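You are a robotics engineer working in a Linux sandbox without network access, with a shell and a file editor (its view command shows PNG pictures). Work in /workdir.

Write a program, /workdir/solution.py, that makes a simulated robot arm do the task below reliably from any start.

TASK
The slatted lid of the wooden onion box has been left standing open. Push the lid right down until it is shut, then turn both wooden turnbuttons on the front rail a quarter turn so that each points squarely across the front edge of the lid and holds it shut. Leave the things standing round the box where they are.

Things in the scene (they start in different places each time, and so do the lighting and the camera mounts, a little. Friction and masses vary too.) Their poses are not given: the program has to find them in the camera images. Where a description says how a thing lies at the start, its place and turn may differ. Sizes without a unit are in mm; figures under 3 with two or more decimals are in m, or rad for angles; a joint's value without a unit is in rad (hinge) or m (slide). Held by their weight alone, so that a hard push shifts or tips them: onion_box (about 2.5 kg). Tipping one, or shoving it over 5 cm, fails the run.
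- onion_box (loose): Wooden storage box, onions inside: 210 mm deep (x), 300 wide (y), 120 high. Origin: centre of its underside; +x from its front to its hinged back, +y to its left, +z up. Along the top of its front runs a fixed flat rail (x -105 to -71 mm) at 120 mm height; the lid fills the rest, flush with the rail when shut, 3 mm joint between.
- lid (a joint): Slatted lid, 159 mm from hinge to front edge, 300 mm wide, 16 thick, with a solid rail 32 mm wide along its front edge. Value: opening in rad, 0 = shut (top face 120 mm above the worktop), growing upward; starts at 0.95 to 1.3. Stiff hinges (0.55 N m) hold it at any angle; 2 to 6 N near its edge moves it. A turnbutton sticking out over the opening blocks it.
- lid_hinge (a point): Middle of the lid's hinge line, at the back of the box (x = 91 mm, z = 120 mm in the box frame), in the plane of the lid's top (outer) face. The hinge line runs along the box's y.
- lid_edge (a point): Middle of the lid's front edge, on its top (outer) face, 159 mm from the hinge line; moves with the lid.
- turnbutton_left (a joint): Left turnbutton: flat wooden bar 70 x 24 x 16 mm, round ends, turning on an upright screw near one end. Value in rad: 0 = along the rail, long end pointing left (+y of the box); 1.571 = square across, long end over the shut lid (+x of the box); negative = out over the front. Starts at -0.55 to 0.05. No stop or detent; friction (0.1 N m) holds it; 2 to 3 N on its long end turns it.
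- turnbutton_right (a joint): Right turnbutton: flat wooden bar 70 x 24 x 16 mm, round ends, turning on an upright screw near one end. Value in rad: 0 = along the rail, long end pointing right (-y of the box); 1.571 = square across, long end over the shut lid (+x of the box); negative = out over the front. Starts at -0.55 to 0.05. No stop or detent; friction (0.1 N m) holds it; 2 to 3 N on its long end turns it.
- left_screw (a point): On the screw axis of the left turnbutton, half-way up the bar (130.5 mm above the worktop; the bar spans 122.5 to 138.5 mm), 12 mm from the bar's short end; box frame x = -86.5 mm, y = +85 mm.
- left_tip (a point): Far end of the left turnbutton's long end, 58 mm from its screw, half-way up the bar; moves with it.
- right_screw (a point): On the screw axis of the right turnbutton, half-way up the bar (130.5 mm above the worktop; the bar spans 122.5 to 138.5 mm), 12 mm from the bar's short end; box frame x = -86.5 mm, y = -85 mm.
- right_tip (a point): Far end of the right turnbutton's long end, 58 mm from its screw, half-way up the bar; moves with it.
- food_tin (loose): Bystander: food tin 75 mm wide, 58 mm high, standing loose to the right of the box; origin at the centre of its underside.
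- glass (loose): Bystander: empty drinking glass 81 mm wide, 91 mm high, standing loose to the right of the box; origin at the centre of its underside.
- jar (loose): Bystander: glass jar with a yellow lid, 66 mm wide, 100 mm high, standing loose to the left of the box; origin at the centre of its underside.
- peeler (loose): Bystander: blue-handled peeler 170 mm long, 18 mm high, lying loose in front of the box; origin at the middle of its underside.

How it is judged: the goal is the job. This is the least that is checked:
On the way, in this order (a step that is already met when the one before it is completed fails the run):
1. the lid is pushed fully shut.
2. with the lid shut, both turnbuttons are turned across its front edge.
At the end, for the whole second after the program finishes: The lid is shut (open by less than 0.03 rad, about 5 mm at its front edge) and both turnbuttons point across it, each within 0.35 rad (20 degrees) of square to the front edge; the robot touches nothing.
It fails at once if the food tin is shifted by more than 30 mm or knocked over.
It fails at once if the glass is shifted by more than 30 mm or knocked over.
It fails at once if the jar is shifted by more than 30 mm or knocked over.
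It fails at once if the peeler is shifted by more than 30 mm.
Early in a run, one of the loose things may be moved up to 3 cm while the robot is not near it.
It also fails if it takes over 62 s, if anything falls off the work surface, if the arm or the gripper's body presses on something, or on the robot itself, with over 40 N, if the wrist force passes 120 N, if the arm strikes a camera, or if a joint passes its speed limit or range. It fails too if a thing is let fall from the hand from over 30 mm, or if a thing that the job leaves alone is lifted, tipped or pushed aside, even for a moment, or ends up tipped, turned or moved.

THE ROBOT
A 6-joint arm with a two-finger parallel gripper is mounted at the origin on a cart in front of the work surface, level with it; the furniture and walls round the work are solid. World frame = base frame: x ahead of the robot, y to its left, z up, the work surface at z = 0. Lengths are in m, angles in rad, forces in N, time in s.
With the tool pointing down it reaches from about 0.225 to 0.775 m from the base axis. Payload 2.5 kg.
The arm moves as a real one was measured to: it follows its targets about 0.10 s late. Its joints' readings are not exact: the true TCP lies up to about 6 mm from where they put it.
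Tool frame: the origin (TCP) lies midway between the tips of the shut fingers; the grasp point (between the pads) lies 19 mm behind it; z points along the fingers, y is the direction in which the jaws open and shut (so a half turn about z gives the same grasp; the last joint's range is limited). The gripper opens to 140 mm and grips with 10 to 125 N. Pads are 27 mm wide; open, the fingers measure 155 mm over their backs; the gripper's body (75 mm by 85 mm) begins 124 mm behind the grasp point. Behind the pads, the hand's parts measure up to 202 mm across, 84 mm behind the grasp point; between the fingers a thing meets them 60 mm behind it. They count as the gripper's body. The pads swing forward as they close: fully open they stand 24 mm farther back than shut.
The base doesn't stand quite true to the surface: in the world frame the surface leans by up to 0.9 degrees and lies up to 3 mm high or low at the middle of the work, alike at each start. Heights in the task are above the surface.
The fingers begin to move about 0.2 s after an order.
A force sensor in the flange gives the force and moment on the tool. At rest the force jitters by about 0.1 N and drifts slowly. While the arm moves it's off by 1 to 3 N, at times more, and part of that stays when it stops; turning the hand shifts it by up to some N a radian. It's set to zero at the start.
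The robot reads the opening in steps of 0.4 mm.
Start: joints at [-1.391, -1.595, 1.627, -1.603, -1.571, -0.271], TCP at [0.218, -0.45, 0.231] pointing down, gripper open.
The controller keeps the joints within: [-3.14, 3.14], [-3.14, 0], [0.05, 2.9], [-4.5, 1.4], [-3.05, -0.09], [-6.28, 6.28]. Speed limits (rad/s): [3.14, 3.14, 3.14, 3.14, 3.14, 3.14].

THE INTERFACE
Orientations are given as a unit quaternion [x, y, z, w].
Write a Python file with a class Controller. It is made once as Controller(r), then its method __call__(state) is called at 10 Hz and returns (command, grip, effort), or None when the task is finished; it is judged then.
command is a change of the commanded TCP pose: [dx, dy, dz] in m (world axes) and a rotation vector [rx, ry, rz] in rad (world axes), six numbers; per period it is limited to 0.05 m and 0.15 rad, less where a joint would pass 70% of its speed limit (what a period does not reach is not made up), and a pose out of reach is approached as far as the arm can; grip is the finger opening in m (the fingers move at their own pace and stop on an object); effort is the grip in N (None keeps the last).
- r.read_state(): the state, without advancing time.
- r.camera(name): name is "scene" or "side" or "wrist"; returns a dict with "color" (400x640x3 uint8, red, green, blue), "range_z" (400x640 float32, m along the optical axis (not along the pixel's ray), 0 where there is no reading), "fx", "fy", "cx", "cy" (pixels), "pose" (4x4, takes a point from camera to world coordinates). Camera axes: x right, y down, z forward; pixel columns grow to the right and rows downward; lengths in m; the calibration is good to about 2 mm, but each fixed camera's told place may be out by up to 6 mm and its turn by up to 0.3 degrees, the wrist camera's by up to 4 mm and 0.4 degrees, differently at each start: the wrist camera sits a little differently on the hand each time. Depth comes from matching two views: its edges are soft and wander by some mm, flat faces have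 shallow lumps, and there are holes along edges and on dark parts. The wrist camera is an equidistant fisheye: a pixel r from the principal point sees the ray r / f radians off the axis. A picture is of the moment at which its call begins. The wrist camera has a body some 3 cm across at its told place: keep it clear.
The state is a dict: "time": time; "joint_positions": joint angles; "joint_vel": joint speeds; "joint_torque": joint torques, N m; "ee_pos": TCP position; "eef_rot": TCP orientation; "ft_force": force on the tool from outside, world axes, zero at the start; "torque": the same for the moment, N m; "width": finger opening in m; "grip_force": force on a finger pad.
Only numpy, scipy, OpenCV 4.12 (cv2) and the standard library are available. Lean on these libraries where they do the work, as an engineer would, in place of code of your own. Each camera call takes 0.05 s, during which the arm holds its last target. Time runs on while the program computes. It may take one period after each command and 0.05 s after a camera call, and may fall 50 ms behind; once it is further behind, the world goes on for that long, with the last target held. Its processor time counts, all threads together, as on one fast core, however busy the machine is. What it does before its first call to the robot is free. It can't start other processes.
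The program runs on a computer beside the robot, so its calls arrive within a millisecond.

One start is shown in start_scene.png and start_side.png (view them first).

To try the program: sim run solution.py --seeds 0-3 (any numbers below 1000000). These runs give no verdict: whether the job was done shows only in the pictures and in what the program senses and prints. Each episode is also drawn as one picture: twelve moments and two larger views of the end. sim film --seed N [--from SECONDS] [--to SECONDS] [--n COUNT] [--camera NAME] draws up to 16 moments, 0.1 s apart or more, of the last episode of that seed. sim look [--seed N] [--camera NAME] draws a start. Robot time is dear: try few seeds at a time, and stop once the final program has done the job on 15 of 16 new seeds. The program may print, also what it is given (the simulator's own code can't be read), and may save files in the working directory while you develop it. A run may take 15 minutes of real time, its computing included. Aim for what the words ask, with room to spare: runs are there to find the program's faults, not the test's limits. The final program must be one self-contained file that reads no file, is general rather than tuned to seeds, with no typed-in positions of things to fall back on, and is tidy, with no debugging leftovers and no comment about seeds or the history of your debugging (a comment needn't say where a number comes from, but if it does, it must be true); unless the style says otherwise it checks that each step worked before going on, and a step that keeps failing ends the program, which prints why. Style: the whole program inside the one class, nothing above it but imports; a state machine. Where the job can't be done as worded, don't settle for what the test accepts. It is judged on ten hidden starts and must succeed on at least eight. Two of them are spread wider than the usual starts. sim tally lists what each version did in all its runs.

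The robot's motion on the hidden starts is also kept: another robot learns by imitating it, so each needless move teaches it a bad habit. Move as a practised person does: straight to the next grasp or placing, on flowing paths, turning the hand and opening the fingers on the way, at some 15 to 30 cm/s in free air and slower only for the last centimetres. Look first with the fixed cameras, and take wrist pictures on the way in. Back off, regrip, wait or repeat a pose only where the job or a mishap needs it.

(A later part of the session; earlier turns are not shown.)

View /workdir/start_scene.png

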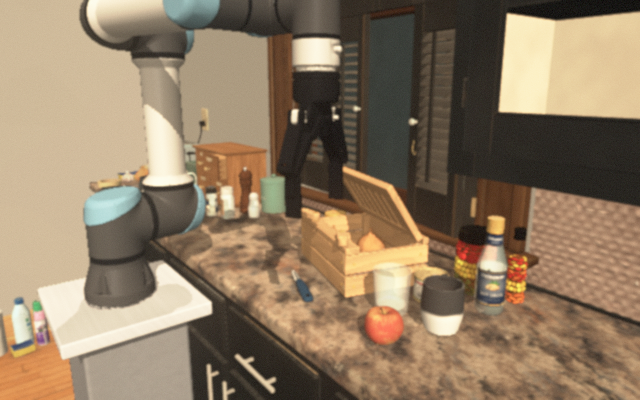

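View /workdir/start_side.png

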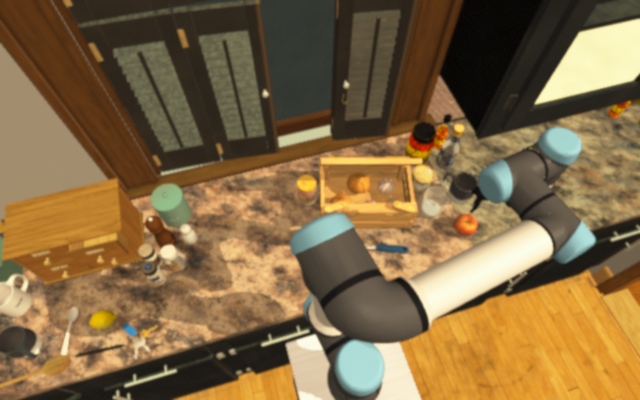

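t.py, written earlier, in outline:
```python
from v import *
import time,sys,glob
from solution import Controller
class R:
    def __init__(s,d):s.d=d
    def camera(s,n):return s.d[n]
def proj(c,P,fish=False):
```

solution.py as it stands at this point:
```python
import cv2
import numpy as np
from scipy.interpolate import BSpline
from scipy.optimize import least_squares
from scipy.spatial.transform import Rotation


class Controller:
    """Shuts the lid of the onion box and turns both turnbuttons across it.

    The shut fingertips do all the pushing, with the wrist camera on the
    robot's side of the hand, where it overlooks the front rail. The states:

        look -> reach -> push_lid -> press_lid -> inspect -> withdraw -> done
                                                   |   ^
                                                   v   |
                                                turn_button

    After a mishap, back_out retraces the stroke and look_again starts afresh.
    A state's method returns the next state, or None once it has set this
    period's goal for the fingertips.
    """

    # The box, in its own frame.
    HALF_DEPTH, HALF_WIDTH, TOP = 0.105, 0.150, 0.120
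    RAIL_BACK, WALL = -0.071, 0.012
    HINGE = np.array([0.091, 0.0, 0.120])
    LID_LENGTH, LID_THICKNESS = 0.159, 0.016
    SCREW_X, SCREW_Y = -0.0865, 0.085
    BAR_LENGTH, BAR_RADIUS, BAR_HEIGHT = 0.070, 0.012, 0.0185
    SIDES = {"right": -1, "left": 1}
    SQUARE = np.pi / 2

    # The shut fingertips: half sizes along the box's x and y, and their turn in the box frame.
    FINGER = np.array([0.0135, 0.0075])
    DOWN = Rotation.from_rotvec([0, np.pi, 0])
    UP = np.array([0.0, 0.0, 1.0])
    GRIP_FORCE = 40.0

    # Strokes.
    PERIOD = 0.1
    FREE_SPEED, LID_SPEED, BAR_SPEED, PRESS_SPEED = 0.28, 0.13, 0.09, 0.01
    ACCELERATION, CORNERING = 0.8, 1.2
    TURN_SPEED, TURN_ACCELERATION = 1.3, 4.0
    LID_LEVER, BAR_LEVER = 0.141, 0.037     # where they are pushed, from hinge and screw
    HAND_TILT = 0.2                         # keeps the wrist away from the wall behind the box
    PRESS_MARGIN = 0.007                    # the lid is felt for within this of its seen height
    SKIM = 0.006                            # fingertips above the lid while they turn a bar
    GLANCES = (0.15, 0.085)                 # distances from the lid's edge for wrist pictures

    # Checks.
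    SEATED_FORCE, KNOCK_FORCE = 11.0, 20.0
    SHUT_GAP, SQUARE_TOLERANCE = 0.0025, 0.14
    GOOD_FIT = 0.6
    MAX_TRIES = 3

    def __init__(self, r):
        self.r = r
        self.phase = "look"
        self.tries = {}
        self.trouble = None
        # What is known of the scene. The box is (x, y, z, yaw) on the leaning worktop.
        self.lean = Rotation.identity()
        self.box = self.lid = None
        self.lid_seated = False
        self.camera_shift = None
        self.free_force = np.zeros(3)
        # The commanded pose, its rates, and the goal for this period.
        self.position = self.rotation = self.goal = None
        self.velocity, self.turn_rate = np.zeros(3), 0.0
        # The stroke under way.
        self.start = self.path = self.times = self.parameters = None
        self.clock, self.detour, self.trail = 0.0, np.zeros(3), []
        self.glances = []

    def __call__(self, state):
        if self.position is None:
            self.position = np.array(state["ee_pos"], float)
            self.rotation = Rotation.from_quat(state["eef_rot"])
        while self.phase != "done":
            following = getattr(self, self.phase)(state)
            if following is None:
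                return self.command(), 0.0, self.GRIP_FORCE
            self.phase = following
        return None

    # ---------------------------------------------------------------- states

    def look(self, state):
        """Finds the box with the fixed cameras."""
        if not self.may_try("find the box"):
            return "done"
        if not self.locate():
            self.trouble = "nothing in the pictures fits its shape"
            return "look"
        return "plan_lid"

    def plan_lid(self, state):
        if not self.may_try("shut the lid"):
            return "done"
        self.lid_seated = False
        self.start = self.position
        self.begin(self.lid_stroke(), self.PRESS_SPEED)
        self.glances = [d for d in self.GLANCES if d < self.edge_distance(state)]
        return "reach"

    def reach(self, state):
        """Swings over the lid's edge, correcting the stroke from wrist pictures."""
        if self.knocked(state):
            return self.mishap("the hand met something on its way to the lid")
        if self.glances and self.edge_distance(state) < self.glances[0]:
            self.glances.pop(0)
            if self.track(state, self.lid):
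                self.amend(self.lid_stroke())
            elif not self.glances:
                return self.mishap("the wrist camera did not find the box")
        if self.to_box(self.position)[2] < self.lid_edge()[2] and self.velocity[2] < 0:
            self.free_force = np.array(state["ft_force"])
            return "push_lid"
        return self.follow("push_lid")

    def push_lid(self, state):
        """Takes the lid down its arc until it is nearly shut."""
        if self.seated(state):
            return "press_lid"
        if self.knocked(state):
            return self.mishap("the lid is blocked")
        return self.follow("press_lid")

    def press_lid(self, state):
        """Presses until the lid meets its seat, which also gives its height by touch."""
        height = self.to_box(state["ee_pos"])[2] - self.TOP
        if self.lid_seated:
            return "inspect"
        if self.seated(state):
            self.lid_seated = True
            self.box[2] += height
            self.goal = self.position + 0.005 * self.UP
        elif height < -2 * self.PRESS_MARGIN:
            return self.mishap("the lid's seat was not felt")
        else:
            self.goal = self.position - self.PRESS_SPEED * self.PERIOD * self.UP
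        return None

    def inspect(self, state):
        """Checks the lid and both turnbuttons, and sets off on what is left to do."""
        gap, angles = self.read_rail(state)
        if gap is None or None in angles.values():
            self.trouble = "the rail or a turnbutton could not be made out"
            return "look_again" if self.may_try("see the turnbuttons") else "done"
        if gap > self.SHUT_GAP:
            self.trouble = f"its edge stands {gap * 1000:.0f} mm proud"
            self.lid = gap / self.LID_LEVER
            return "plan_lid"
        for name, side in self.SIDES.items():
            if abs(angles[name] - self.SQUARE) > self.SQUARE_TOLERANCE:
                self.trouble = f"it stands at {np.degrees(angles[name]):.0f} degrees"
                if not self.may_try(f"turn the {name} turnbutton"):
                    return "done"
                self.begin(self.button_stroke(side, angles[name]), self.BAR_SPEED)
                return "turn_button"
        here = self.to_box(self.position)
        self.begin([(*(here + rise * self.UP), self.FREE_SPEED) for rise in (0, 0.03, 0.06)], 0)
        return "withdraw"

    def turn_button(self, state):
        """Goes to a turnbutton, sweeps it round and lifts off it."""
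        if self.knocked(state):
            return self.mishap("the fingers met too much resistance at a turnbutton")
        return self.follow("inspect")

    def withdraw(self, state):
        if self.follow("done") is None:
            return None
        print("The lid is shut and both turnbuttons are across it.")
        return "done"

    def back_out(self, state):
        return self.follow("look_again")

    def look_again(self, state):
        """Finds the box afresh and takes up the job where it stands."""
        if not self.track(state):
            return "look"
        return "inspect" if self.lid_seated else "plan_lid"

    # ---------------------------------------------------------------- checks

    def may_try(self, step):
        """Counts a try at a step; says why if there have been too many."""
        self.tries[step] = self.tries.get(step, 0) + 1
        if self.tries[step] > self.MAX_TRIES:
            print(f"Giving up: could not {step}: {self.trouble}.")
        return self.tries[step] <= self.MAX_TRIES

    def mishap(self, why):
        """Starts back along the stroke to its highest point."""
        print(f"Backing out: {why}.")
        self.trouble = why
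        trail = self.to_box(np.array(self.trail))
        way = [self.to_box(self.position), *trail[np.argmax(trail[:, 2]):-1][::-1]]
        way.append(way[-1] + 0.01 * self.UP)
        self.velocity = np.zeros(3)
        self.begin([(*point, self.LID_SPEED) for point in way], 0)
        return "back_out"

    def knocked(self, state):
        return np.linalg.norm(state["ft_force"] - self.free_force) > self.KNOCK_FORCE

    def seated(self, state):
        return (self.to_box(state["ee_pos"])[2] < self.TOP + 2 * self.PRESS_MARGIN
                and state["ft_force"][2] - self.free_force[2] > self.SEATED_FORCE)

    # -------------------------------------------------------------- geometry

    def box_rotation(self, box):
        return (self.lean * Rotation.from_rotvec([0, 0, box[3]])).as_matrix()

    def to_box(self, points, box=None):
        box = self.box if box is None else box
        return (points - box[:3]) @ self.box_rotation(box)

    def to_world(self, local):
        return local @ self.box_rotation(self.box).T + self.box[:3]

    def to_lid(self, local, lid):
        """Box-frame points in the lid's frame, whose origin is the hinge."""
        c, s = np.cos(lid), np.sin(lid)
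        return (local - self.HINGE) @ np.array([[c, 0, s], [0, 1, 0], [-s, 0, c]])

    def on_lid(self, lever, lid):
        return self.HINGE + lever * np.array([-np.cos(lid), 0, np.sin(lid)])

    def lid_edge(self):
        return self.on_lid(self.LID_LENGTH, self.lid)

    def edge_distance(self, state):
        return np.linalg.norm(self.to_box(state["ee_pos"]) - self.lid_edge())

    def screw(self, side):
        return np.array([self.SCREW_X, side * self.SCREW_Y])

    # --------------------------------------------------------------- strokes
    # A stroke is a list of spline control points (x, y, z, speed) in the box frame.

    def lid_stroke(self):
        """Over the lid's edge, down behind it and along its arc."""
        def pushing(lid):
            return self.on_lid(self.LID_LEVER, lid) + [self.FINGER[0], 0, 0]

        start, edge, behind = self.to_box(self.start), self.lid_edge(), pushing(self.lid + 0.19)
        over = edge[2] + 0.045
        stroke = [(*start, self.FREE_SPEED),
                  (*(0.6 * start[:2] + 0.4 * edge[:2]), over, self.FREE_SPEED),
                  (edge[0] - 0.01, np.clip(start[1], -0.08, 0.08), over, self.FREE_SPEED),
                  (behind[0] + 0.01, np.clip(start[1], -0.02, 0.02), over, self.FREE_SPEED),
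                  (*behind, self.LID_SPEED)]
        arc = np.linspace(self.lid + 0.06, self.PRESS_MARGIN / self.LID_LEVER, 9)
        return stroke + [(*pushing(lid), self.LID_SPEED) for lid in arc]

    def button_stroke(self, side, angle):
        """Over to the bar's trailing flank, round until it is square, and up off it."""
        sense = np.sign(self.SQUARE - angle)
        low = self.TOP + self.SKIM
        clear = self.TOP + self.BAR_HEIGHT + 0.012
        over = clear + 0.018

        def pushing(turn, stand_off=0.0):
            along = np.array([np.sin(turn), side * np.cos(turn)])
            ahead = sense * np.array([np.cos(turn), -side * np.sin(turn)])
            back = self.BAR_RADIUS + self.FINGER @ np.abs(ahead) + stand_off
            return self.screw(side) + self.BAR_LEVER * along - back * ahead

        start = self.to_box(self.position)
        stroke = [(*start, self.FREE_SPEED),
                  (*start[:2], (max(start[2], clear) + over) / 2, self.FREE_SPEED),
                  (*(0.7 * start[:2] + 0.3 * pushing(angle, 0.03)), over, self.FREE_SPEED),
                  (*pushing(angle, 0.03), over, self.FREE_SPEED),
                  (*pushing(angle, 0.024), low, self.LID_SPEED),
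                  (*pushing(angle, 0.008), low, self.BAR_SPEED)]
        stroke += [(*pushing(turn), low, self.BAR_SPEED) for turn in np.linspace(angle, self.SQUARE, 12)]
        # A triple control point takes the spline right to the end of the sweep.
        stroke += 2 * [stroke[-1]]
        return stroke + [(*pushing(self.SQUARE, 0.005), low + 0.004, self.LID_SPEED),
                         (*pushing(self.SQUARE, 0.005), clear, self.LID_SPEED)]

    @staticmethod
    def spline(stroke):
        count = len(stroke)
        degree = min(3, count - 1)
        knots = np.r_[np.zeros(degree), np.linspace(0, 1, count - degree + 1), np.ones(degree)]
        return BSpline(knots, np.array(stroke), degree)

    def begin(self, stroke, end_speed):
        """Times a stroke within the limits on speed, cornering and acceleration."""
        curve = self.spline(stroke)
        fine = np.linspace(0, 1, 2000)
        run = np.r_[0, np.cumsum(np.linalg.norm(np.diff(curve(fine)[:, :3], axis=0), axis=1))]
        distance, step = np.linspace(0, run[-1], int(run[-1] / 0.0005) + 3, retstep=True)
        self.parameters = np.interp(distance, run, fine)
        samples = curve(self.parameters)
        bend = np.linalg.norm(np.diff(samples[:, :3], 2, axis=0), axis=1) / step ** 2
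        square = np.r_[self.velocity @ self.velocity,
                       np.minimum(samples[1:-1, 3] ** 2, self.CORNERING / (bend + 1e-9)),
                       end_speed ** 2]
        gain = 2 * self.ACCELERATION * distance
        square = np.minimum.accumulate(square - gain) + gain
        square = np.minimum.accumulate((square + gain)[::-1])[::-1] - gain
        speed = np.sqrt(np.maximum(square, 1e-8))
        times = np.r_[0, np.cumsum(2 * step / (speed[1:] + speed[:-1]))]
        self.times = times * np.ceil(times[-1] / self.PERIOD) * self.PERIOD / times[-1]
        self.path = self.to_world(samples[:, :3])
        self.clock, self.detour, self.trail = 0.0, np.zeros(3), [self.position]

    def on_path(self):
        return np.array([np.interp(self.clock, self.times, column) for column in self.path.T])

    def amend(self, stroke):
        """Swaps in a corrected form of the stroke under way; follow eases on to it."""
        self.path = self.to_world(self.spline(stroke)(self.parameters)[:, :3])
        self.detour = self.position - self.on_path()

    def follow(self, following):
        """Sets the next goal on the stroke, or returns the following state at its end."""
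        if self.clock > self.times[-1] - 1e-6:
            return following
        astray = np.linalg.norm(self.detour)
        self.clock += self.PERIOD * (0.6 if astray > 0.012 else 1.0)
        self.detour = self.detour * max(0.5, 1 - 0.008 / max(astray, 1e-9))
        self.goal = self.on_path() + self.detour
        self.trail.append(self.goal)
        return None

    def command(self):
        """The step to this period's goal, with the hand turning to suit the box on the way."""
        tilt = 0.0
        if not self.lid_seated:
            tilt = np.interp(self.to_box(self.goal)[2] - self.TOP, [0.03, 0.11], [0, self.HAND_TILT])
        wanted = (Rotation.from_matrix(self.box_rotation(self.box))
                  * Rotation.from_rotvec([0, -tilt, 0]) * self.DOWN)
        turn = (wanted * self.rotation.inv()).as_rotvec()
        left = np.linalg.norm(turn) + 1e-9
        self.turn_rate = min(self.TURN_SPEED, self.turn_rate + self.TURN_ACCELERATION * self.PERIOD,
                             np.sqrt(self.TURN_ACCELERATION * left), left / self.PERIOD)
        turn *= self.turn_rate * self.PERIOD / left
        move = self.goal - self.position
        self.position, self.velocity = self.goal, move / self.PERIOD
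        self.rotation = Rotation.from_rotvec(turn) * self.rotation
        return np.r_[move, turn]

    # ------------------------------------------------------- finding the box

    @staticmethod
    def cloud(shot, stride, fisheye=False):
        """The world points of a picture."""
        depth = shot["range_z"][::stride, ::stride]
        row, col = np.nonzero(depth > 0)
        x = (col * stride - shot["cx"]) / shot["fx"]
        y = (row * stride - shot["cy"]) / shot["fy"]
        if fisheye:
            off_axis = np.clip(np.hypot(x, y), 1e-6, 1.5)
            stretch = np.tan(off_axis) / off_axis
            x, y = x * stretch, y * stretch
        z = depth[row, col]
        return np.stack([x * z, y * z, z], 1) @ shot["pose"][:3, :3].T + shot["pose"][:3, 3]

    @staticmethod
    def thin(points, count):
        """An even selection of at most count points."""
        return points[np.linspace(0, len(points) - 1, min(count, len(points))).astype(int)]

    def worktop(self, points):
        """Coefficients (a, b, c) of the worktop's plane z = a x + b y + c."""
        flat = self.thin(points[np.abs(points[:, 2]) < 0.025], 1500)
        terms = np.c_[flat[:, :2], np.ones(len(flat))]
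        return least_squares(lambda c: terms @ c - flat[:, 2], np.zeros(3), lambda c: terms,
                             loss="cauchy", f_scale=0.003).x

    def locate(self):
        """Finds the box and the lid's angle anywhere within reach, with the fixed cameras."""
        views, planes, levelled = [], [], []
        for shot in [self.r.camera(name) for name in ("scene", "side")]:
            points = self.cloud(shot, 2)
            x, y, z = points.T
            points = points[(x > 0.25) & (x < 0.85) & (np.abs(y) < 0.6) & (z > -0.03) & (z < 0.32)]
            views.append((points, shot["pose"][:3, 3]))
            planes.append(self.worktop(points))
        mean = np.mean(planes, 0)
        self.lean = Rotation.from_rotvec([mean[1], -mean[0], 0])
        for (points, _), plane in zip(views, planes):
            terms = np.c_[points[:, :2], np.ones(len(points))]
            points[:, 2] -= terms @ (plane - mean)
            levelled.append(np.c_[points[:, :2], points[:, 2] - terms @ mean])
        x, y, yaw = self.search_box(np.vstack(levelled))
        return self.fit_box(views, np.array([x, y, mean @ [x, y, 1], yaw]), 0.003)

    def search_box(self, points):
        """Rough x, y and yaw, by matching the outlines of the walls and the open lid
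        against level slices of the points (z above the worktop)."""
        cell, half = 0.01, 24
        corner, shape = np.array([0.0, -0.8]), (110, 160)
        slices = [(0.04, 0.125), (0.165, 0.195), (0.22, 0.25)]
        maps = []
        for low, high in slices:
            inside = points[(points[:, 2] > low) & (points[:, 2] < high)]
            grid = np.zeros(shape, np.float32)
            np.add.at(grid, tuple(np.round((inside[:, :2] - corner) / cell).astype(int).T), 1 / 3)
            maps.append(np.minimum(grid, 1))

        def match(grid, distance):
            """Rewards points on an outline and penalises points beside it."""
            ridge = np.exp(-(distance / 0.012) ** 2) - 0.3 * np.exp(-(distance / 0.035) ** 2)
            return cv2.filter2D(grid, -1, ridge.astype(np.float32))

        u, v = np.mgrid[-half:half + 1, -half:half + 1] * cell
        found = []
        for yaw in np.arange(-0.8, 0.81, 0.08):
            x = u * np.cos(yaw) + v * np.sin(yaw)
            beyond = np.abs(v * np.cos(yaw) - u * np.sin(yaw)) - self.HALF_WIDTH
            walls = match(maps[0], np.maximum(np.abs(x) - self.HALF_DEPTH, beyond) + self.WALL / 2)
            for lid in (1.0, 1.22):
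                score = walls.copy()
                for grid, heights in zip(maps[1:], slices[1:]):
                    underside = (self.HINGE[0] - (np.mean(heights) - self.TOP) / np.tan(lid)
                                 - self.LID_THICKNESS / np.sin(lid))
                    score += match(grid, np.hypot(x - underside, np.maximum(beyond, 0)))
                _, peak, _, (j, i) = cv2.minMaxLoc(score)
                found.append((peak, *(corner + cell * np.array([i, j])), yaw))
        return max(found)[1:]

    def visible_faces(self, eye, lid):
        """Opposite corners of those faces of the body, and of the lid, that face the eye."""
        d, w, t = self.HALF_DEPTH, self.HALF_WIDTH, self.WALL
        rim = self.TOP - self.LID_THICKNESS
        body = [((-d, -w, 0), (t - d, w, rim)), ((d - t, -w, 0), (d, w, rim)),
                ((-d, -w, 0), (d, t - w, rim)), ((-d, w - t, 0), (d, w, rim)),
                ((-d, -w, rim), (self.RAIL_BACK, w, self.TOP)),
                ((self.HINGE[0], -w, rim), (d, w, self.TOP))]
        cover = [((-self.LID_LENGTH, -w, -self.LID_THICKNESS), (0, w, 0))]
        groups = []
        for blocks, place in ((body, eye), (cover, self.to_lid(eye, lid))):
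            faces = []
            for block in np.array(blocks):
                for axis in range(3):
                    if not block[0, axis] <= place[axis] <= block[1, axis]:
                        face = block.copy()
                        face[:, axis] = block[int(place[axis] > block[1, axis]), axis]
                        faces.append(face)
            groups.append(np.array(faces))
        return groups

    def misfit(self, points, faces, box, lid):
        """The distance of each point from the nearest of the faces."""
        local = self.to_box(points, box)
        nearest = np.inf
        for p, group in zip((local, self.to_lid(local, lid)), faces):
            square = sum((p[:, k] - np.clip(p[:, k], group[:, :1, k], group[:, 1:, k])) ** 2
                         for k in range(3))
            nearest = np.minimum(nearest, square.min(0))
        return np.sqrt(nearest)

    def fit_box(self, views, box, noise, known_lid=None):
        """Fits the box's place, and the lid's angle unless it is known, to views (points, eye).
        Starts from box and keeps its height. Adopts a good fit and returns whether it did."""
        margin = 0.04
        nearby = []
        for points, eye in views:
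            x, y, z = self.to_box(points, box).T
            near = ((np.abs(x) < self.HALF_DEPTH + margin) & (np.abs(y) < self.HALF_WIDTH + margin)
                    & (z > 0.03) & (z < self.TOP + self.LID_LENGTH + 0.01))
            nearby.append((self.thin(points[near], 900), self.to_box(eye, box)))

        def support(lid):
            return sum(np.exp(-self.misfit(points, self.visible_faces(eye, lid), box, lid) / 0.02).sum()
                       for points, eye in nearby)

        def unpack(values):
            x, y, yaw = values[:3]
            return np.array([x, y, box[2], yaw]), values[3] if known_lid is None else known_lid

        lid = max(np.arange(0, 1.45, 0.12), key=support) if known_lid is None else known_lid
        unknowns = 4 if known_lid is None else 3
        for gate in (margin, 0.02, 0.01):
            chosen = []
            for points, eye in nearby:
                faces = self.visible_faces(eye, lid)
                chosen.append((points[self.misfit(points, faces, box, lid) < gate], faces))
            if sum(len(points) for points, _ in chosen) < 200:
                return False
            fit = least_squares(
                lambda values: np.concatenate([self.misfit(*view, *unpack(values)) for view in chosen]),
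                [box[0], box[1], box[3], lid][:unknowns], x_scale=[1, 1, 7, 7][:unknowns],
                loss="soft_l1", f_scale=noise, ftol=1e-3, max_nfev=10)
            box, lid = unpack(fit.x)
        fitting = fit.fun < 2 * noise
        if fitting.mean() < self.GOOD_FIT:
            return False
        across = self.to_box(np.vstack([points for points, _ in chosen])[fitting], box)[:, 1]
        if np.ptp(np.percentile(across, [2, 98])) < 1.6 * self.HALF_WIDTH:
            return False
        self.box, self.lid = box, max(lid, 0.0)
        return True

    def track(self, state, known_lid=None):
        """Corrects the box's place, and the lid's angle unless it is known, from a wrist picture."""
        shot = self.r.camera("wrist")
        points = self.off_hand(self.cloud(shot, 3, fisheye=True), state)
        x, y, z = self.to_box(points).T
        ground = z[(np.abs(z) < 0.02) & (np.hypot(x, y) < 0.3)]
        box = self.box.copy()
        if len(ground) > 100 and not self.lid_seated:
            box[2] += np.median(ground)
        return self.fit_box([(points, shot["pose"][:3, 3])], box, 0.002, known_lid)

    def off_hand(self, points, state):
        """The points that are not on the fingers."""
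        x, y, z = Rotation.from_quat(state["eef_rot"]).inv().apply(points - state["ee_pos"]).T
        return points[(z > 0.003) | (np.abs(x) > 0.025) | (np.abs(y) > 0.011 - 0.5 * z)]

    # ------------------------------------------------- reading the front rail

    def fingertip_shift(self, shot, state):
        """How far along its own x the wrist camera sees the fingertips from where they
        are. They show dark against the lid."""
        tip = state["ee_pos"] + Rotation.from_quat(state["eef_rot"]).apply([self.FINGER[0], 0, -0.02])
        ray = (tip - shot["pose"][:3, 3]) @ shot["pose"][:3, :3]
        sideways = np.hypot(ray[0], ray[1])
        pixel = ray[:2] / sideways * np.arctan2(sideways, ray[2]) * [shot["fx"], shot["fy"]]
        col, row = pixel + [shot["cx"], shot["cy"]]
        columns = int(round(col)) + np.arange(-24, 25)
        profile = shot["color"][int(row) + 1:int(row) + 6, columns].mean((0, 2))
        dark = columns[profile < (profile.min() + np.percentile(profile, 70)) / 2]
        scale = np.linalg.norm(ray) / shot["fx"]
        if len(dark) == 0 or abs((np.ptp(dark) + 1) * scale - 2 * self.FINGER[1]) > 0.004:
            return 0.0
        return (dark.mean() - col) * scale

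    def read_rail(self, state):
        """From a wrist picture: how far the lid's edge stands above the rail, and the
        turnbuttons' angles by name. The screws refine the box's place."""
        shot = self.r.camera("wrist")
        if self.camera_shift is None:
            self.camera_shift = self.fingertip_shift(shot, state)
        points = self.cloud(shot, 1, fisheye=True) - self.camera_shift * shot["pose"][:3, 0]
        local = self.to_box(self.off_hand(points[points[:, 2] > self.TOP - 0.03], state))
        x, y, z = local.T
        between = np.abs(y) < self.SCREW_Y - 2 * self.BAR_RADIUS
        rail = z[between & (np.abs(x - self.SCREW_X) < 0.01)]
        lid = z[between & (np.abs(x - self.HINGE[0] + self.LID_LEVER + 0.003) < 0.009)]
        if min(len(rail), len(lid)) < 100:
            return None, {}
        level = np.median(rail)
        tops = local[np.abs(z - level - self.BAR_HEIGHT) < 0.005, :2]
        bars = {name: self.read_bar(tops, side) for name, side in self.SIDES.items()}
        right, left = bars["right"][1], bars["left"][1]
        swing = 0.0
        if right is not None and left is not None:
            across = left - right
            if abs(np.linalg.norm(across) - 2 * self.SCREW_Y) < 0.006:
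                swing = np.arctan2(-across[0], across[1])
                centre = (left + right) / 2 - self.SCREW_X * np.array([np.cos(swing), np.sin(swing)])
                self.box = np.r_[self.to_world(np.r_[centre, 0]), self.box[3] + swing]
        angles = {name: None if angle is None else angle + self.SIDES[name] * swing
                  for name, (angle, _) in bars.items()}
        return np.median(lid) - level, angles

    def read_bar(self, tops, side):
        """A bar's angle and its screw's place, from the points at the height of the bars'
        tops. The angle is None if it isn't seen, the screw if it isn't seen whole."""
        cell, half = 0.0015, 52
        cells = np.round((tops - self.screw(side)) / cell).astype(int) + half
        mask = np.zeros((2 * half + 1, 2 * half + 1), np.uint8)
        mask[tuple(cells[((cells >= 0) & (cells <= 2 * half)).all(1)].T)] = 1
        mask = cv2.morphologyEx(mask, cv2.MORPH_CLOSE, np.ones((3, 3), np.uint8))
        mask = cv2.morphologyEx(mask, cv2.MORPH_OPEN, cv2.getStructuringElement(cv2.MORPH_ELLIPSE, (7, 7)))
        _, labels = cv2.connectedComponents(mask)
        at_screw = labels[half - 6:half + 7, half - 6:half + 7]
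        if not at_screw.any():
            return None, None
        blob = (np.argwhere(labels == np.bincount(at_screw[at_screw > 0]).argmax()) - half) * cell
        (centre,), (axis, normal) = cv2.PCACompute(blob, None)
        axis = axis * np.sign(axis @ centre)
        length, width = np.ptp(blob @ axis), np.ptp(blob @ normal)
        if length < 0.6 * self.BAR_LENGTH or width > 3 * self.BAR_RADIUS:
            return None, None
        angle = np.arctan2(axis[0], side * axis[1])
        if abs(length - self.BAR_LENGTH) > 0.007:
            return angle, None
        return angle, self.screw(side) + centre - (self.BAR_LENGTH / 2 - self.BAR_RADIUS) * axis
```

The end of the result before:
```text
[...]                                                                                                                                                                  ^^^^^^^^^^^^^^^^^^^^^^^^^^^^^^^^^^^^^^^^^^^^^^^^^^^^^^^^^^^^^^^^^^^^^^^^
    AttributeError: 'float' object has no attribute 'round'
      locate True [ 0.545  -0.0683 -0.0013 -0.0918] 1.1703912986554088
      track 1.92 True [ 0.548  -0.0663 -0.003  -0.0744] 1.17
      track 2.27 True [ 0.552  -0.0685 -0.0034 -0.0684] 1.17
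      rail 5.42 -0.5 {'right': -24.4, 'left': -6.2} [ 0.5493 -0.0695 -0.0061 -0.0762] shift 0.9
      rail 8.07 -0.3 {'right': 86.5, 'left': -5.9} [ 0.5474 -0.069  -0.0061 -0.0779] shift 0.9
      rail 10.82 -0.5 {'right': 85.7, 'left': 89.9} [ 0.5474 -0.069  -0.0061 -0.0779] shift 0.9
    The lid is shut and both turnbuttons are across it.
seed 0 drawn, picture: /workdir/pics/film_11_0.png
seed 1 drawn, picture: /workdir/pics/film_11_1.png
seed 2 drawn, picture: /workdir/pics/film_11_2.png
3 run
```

```bash
cd /workdir; sed -i 's/(Rotation.from_quat(st\[.eef_rot.\]) \* s.rotation.inv()).magnitude().round(3)/round((Rotation.from_quat(st["eef_rot"]) * s.rotation.inv()).magnitude(), 3)/' hook.txt; cat solution.py hook.txt > dev.py; sim run dev.py --seeds 4-6
cat > u3.py <<'E'
from t import *
from scipy.spatial.transform import Rotation
rows=[]
for f in sorted(glob.glob('data/r_*'))[:3] if len(sys.argv)<2 else sys.argv[1:]:
  log,shots,lean,box=pickle.load(open(f,'rb'));T=[];print(f)
  for n,ph,st,c,b in shots:
    if ph!='inspect':continue
    C=Controller(None);C.lean=Rotation.from_quat(lean);C.box=b
    P,col=cloud(c,True);L=C.to_box(C.off_hand(P,st))
    im=np.zeros((160,340),np.uint8);o=np.argsort(L[:,2]);L=L[o]
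    i=((.02-L[:,0])*1000).astype(int);j=((.17-L[:,1])*1000).astype(int);m=(i>=0)&(i<160)&(j>=0)&(j<340)&(L[:,2]<.2)
    im[i[m],j[m]]=np.clip((L[m,2]-.1)/.05*255,1,255);h=cv2.applyColorMap(im,cv2.COLORMAP_TURBO);h[im==0]=0
    T.append(np.vstack([c['color'][80:330,:,::-1],cv2.resize(h[::-1,::-1],(640,301),interpolation=cv2.INTER_NEAREST)]))
  rows.append(np.hstack(T[-3:]))
cv2.imwrite('a.png',np.vstack(rows))
E
python3 u3.py
```

View /workdir/a.png

View /workdir/pics/film_11_0.png

```text
seed 4: ran (12.07 s, 0.12 s of it while the program computed)
  peaks (forces smoothed over 0.04 s; joint_speed as a share of its limit): {'wrist_N': 23.35, 'joint_speed': 0.6}
  printed:
      locate True [ 0.5495 -0.085  -0.0052 -0.2964] 1.1902822857871898
      track 1.92 True [ 0.55   -0.0818 -0.0083 -0.2701] 1.19
      track 2.27 True [ 0.5522 -0.085  -0.0083 -0.2743] 1.19
      rail 5.02 -0.3 {'right': -2.9, 'left': -18.4} [ 0.5516 -0.0829 -0.0064 -0.273 ] shift -0.1
      rail 7.47 -0.2 {'right': 87.8, 'left': -16.5} [ 0.5488 -0.0821 -0.0065 -0.2753] shift -0.1
      rail 10.22 -0.3 {'right': 85.5, 'left': 93.5} [ 0.5488 -0.0821 -0.0065 -0.2753] shift -0.1
    The lid is shut and both turnbuttons are across it.
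       {'reach': (24, 9.3), 'push_lid': (15, 4.9), 'press_lid': (8, 23.8), 'turn_button': (51, 4.2), 'withdraw': (5, 1.8), 'done': (1, 1.0)} lost mm 3.5 rot 0.001
       data/r_5495_-850.pkl
seed 5: ran (11.97 s, 0.12 s of it while the program computed)
  peaks (forces smoothed over 0.04 s; joint_speed as a share of its limit): {'wrist_N': 21.87, 'joint_speed': 0.62}
  printed:
      locate True [ 0.5045  0.0271 -0.002   0.0815] 0.9694236427131219
      track 2.02 True [ 0.5009  0.0299 -0.0089  0.088 ] 0.969
      track 2.47 True [ 0.501   0.0277 -0.0092  0.0899] 0.969
      rail 4.82 -0.3 {'right': -16.5, 'left': -16.7} [ 0.5009  0.0274 -0.0067  0.0885] shift 0.6
      rail 7.37 -0.2 {'right': 89.7, 'left': -17.4} [ 0.4988  0.0257 -0.0067  0.0726] shift 0.6
      rail 10.12 -0.3 {'right': 83.0, 'left': 96.7} [ 0.4993  0.0307 -0.0067  0.1213] shift 0.6
    The lid is shut and both turnbuttons are across it.
       {'reach': (26, 5.5), 'push_lid': (12, 4.6), 'press_lid': (7, 21.9), 'turn_button': (52, 4.2), 'withdraw': (5, 2.4), 'done': (1, 0.7)} lost mm 3.6 rot 0.001
       data/r_5045_271.pkl
seed 6: ran (13.07 s, 0.12 s of it while the program computed)
  peaks (forces smoothed over 0.04 s; joint_speed as a share of its limit): {'wrist_N': 22.1, 'joint_speed': 0.57}
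  printed:
      locate True [ 0.5789 -0.1463  0.0031  0.0685] 1.3101368543012162
      track 1.92 True [ 0.5768 -0.1448 -0.0009  0.0931] 1.31
      track 2.27 True [ 0.5777 -0.1465 -0.0006  0.0947] 1.31
      rail 5.92 -0.3 {'right': -7.3, 'left': -8.3} [ 0.5778 -0.1456 -0.0061  0.0974] shift 1.3
      rail 8.47 -0.2 {'right': 88.3, 'left': -8.2} [ 0.5756 -0.1465 -0.0061  0.0929] shift 1.3
      rail 11.22 -0.3 {'right': 84.3, 'left': 95.7} [ 0.5772 -0.142  -0.0061  0.1276] shift 1.3
    The lid is shut and both turnbuttons are across it.
       {'reach': (24, 8.3), 'push_lid': (17, 5.2), 'press_lid': (15, 22.8), 'turn_button': (52, 6.6), 'withdraw': (5, 3.5), 'done': (1, 0.9)} lost mm 3.6 rot 0.001
       data/r_5789_-1463.pkl
seed 4 drawn, picture: /workdir/pics/film_14_4.png
seed 5 drawn, picture: /workdir/pics/film_14_5.png
seed 6 drawn, picture: /workdir/pics/film_14_6.png
3 run
data/r_5045_271.pkl
data/r_5495_-850.pkl
data/r_5789_-1463.pkl
```

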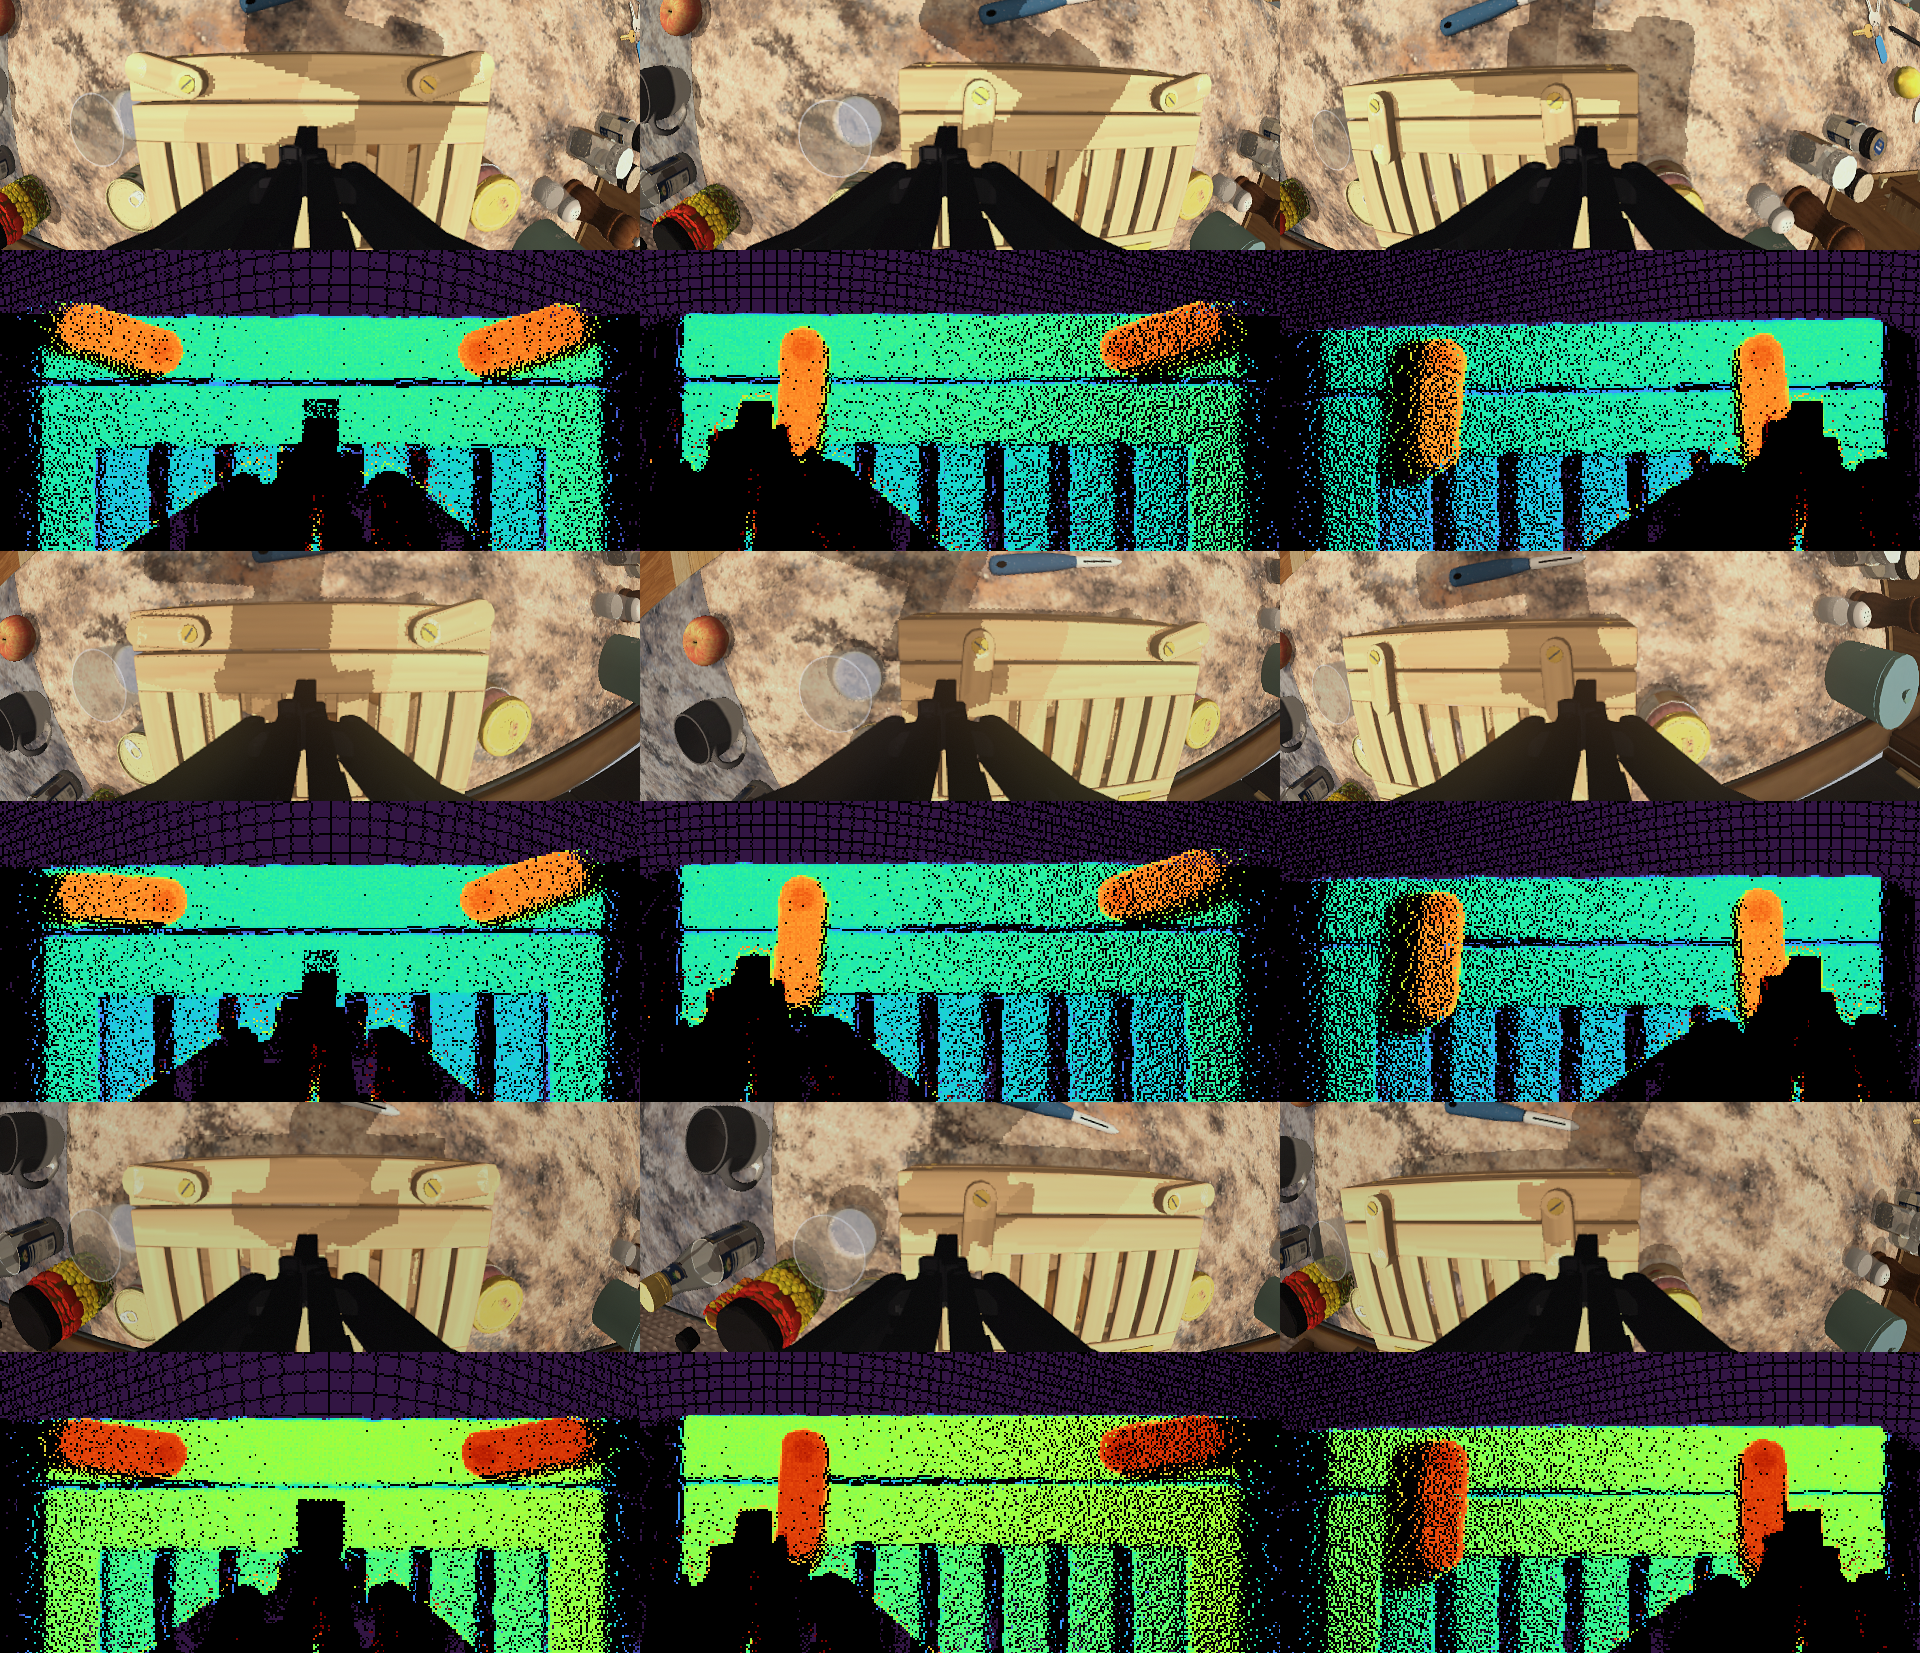

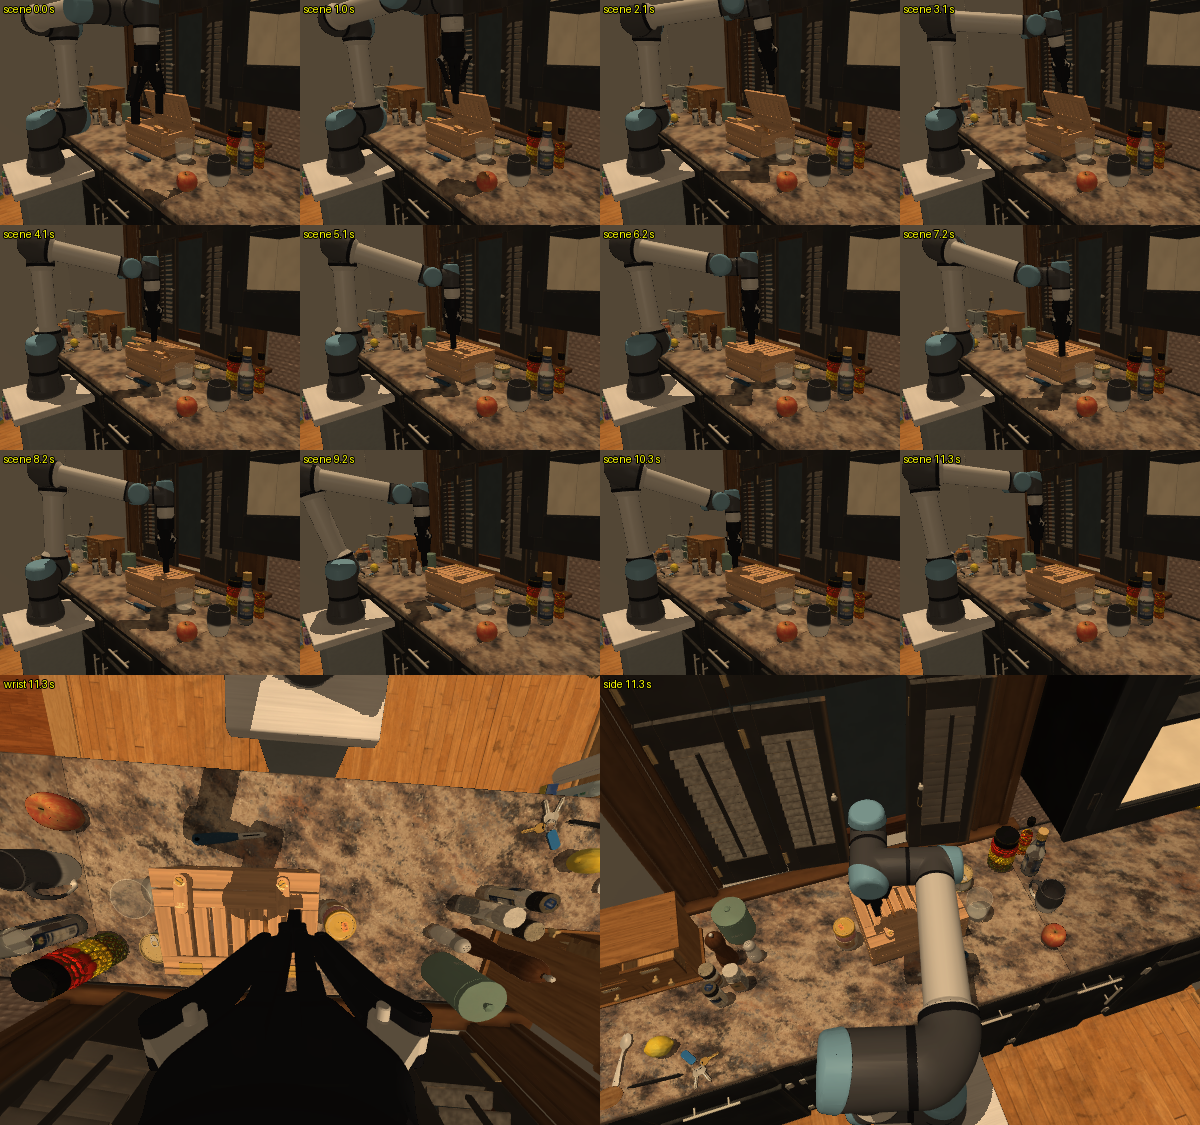

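```bash
cd /workdir; python3 - <<'E'
s=open('solution.py').read()
def rep(a,b):
    global s
    assert s.count(a)==1,a
    s=s.replace(a,b)
a=s.index("        (centre,), (axis, normal) = cv2.PCACompute")
s=s[:a]+'''        corners = cv2.boxPoints(cv2.minAreaRect(blob.astype(np.float32))).astype(float)
        short, long = sorted(np.diff(corners[:3], axis=0), key=np.linalg.norm)
        length, centre = np.linalg.norm(long), corners.mean(0)
        if length < 0.6 * self.BAR_LENGTH or np.linalg.norm(short) > 3 * self.BAR_RADIUS:
            return None, None
        axis = long / length * np.sign(long @ centre)
        angle = np.arctan2(axis[0], side * axis[1])
        if abs(length - self.BAR_LENGTH) > 0.007:
            return angle, None
        return angle, self.screw(side) + centre - (self.BAR_LENGTH / 2 - self.BAR_RADIUS) * axis
'''
rep('''        if right is not None and left is not None:''','''        hand_between = abs(self.to_box(state["ee_pos"])[1]) < self.SCREW_Y / 2
        if hand_between and right is not None and left is not None:''')
rep('''turnbuttons' angles by name. The screws refine the box's place."""''','''angles of the turnbuttons in view. Unless the hand hides part of a bar, the screws
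        refine the box's place."""''')
rep('''{name: None if angle is None else angle + self.SIDES[name] * swing
                  for name, (angle, _) in bars.items()}''','''{name: angle + self.SIDES[name] * swing
                  for name, (angle, _) in bars.items() if angle is not None}''')
rep('''        if gap is None or None in angles.values():
            self.trouble = "the rail or a turnbutton could not be made out"
            return "look_again" if self.may_try("see the turnbuttons") else "done"
        if gap > self.SHUT_GAP:
            self.trouble = f"its edge stands {gap * 1000:.0f} mm proud"
            self.lid = gap / self.LID_LEVER
            return "plan_lid"
''','''        self.angles.update(angles)
        if gap is not None and gap > self.SHUT_GAP:
            self.trouble = f"its edge stands {gap * 1000:.0f} mm proud"
            self.lid = gap / self.LID_LEVER
            return "plan_lid"
        if gap is None or len(self.angles) < len(self.SIDES):
            self.trouble = "the wrist picture does not show them where they should be"
            return "look_again" if self.may_try("see the rail and its turnbuttons") else "done"
''')
rep("abs(angles[name] - self.SQUARE)","abs(self.angles[name] - self.SQUARE)")
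rep("np.degrees(angles[name])","np.degrees(self.angles[name])")
rep("self.button_stroke(side, angles[name])","self.button_stroke(side, self.angles.pop(name))")
rep("        self.lid_seated = False\n        self.camera_shift","        self.lid_seated = False\n        self.angles = {}\n        self.camera_shift")
rep("0.0025, 0.14","0.0025, 0.17")
rep("self.lid + 0.19","self.lid + 0.15");rep("behind[0] + 0.01,","behind[0] + 0.008,")
rep("self.lid + 0.06,","self.lid + 0.04,")
rep("self.FINGER @ np.abs(ahead) + stand_off","self.FINGER @ np.abs(ahead) - self.GIVE + stand_off")
rep("    GLANCES =","    GIVE = 0.0015                           # how far the fingertips yield to a bar\n    GLANCES =")
rep('''        way = [self.to_box(self.position), *trail[np.argmax(trail[:, 2]):-1][::-1]]''','''        end = min(np.argmax(trail[:, 2]), max(len(trail) - 4, 0))
        way = [self.to_box(self.position), *trail[end:-1][::-1]]''')
rep('"""Starts back along the stroke to its highest point."""','"""Starts back along the stroke, at least to its highest point."""')
a=s.index("        fitting = fit.fun");b=s.index("        self.box, self.lid = box, max")
s=s[:a]+'''        # A good fit explains most points, spans the box's width and shows the lid if it is sought.
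        fitting = self.to_box(np.vstack([points for points, _ in chosen])[fit.fun < 2 * noise], box)
        x, y, z = self.to_lid(fitting, lid).T
        on_lid = ((x > -self.LID_LENGTH) & (x < -0.03) & (np.abs(y) < self.HALF_WIDTH - 0.02)
                  & (np.abs(z + self.LID_THICKNESS / 2) < self.LID_THICKNESS))
        if (len(fitting) < self.GOOD_FIT * len(fit.fun)
                or np.ptp(np.percentile(y, [2, 98])) < 1.6 * self.HALF_WIDTH
                or (known_lid is None and on_lid.mean() < 0.08)):
            return False
'''+s[b:]
open('solution.py','w').write(s)
E
cat > u4.py <<'E'
from t import *
from scipy.spatial.transform import Rotation
for f in sorted(glob.glob('data/r_*')):
  log,shots,lean,box=pickle.load(open(f,'rb'));print(f)
  C=Controller(R({n:c for n,_,_,c,_ in shots[:2]}));print(C.locate(),C.box,C.lid);b0=C.box.copy();first=True
  for n,ph,st,c,b in shots[2:]:
    C.r=R({'wrist':c})
    if ph=='reach':
        C.box=b0.copy();print('  free-lid track',C.track(st),C.box,C.lid)
    else:
        if first:C.box=b.copy();first=False;C.lid_seated=True
        g,a=C.read_rail(st);print(round(g*1000,1),{k:round(float(np.degrees(v)),1) for k,v in a.items()},C.box)
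        k=C.box.copy();print('     ',C.track(st),C.box,C.lid);C.box=k
E
export OMP_NUM_THREADS=1; python3 u4.py; python3 t2.py | tail -12
```

```text
data/r_5045_271.pkl
True [ 0.5045  0.0271 -0.002   0.0815] 0.9694236427131219
  free-lid track True [ 0.5009  0.03   -0.0089  0.0878] 0.9643592797793896
  free-lid track True [ 0.5014  0.0277 -0.0092  0.0902] 0.9642950856075748
-0.3 {'right': -16.7, 'left': -18.8} [ 0.5015  0.0271 -0.0067  0.0837]
      True [ 0.5008  0.0326 -0.0067  0.0906] 0.0
-0.2 {'right': 84.3, 'left': -17.1} [ 0.5015  0.0271 -0.0067  0.0837]
      True [ 0.5001  0.0278 -0.0067  0.0881] 0.0
-0.3 {'right': 85.9, 'left': 86.6} [ 0.5015  0.0271 -0.0067  0.0837]
      True [ 0.5023  0.0319 -0.0067  0.0892] 0.0
data/r_5495_-850.pkl
True [ 0.5495 -0.085  -0.0052 -0.2964] 1.1902822857871898
  free-lid track True [ 0.5506 -0.0819 -0.0083 -0.2691] 1.174409560932169
  free-lid track True [ 0.5525 -0.085  -0.0082 -0.2725] 1.143049661031489
-0.3 {'right': -3.5, 'left': -18.3} [ 0.5516 -0.0828 -0.0064 -0.2712]
      True [ 0.5527 -0.0797 -0.0064 -0.2683] 0.0
-0.2 {'right': 85.6, 'left': -18.4} [ 0.5516 -0.0828 -0.0064 -0.2712]
      True [ 0.5505 -0.0798 -0.0064 -0.2717] 0.0
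-0.2 {'right': 85.8, 'left': 87.4} [ 0.5516 -0.0828 -0.0064 -0.2712]
      True [ 0.5551 -0.08   -0.0064 -0.2691] 0.0
data/r_5789_-1463.pkl
True [ 0.5789 -0.1463  0.0031  0.0685] 1.3101368543012162
  free-lid track True [ 0.5769 -0.1448 -0.0009  0.0926] 1.3071670533289215
  free-lid track True [ 0.578  -0.1465 -0.0005  0.0962] 1.3059143639646436
-0.3 {'right': -7.9, 'left': -8.6} [ 0.5779 -0.1459 -0.0061  0.097 ]
      True [ 0.5772 -0.1392 -0.0061  0.1009] 0.02151374966505102
-0.2 {'right': 84.8, 'left': -6.7} [ 0.5779 -0.1459 -0.0061  0.097 ]
      True [ 0.57   -0.1392 -0.0061  0.1471] 0.02350091524675883
-0.3 {'right': 86.2, 'left': 90.0} [ 0.5779 -0.1459 -0.0061  0.097 ]
      True [ 0.5796 -0.1439 -0.0061  0.0965] 0.01643268407181315
0.9 -0.2 0.4 3.2 2.051681691633176 clear 0.020623527405137974 xmax 0.0368176971771337
0.9 -0.2 -0.4 3.1 1.9394105977298597 clear 0.02065294698423099 xmax 0.036817539267340126
0.9 0.25 0.4 4.4 3.250911441198004 clear 0.020689195419328787 xmax 0.036817487163368995
0.9 0.25 -0.4 4.3 3.1516512653972164 clear 0.020690876495804273 xmax 0.036817497480884094
1.1 -0.2 0.4 3.6 2.1775220784261884 clear 0.023933546491266573 xmax 0.06250851097825398
1.1 -0.2 -0.4 3.4000000000000004 1.989345685901778 clear 0.02387530435101043 xmax 0.06250844036104941
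1.1 0.25 0.4 4.7 3.3054925421633596 clear 0.023945747457627568 xmax 0.06250857302598045
1.1 0.25 -0.4 4.6000000000000005 3.1856727703466547 clear 0.023955006947984046 xmax 0.06250861568910596
1.35 -0.2 0.4 4.0 2.2812816921625245 clear 0.024718938257302033 xmax 0.0970423540281632
1.35 -0.2 -0.4 3.8000000000000003 2.0737291025415296 clear 0.024692065176001386 xmax 0.09704229322586554
1.35 0.25 0.4 5.1000000000000005 3.399573218445236 clear 0.02474267830234122 xmax 0.097042353212103
1.35 0.25 -0.4 4.9 3.1819426161968782 clear 0.02469543646212447 xmax 0.09704230439789684
```

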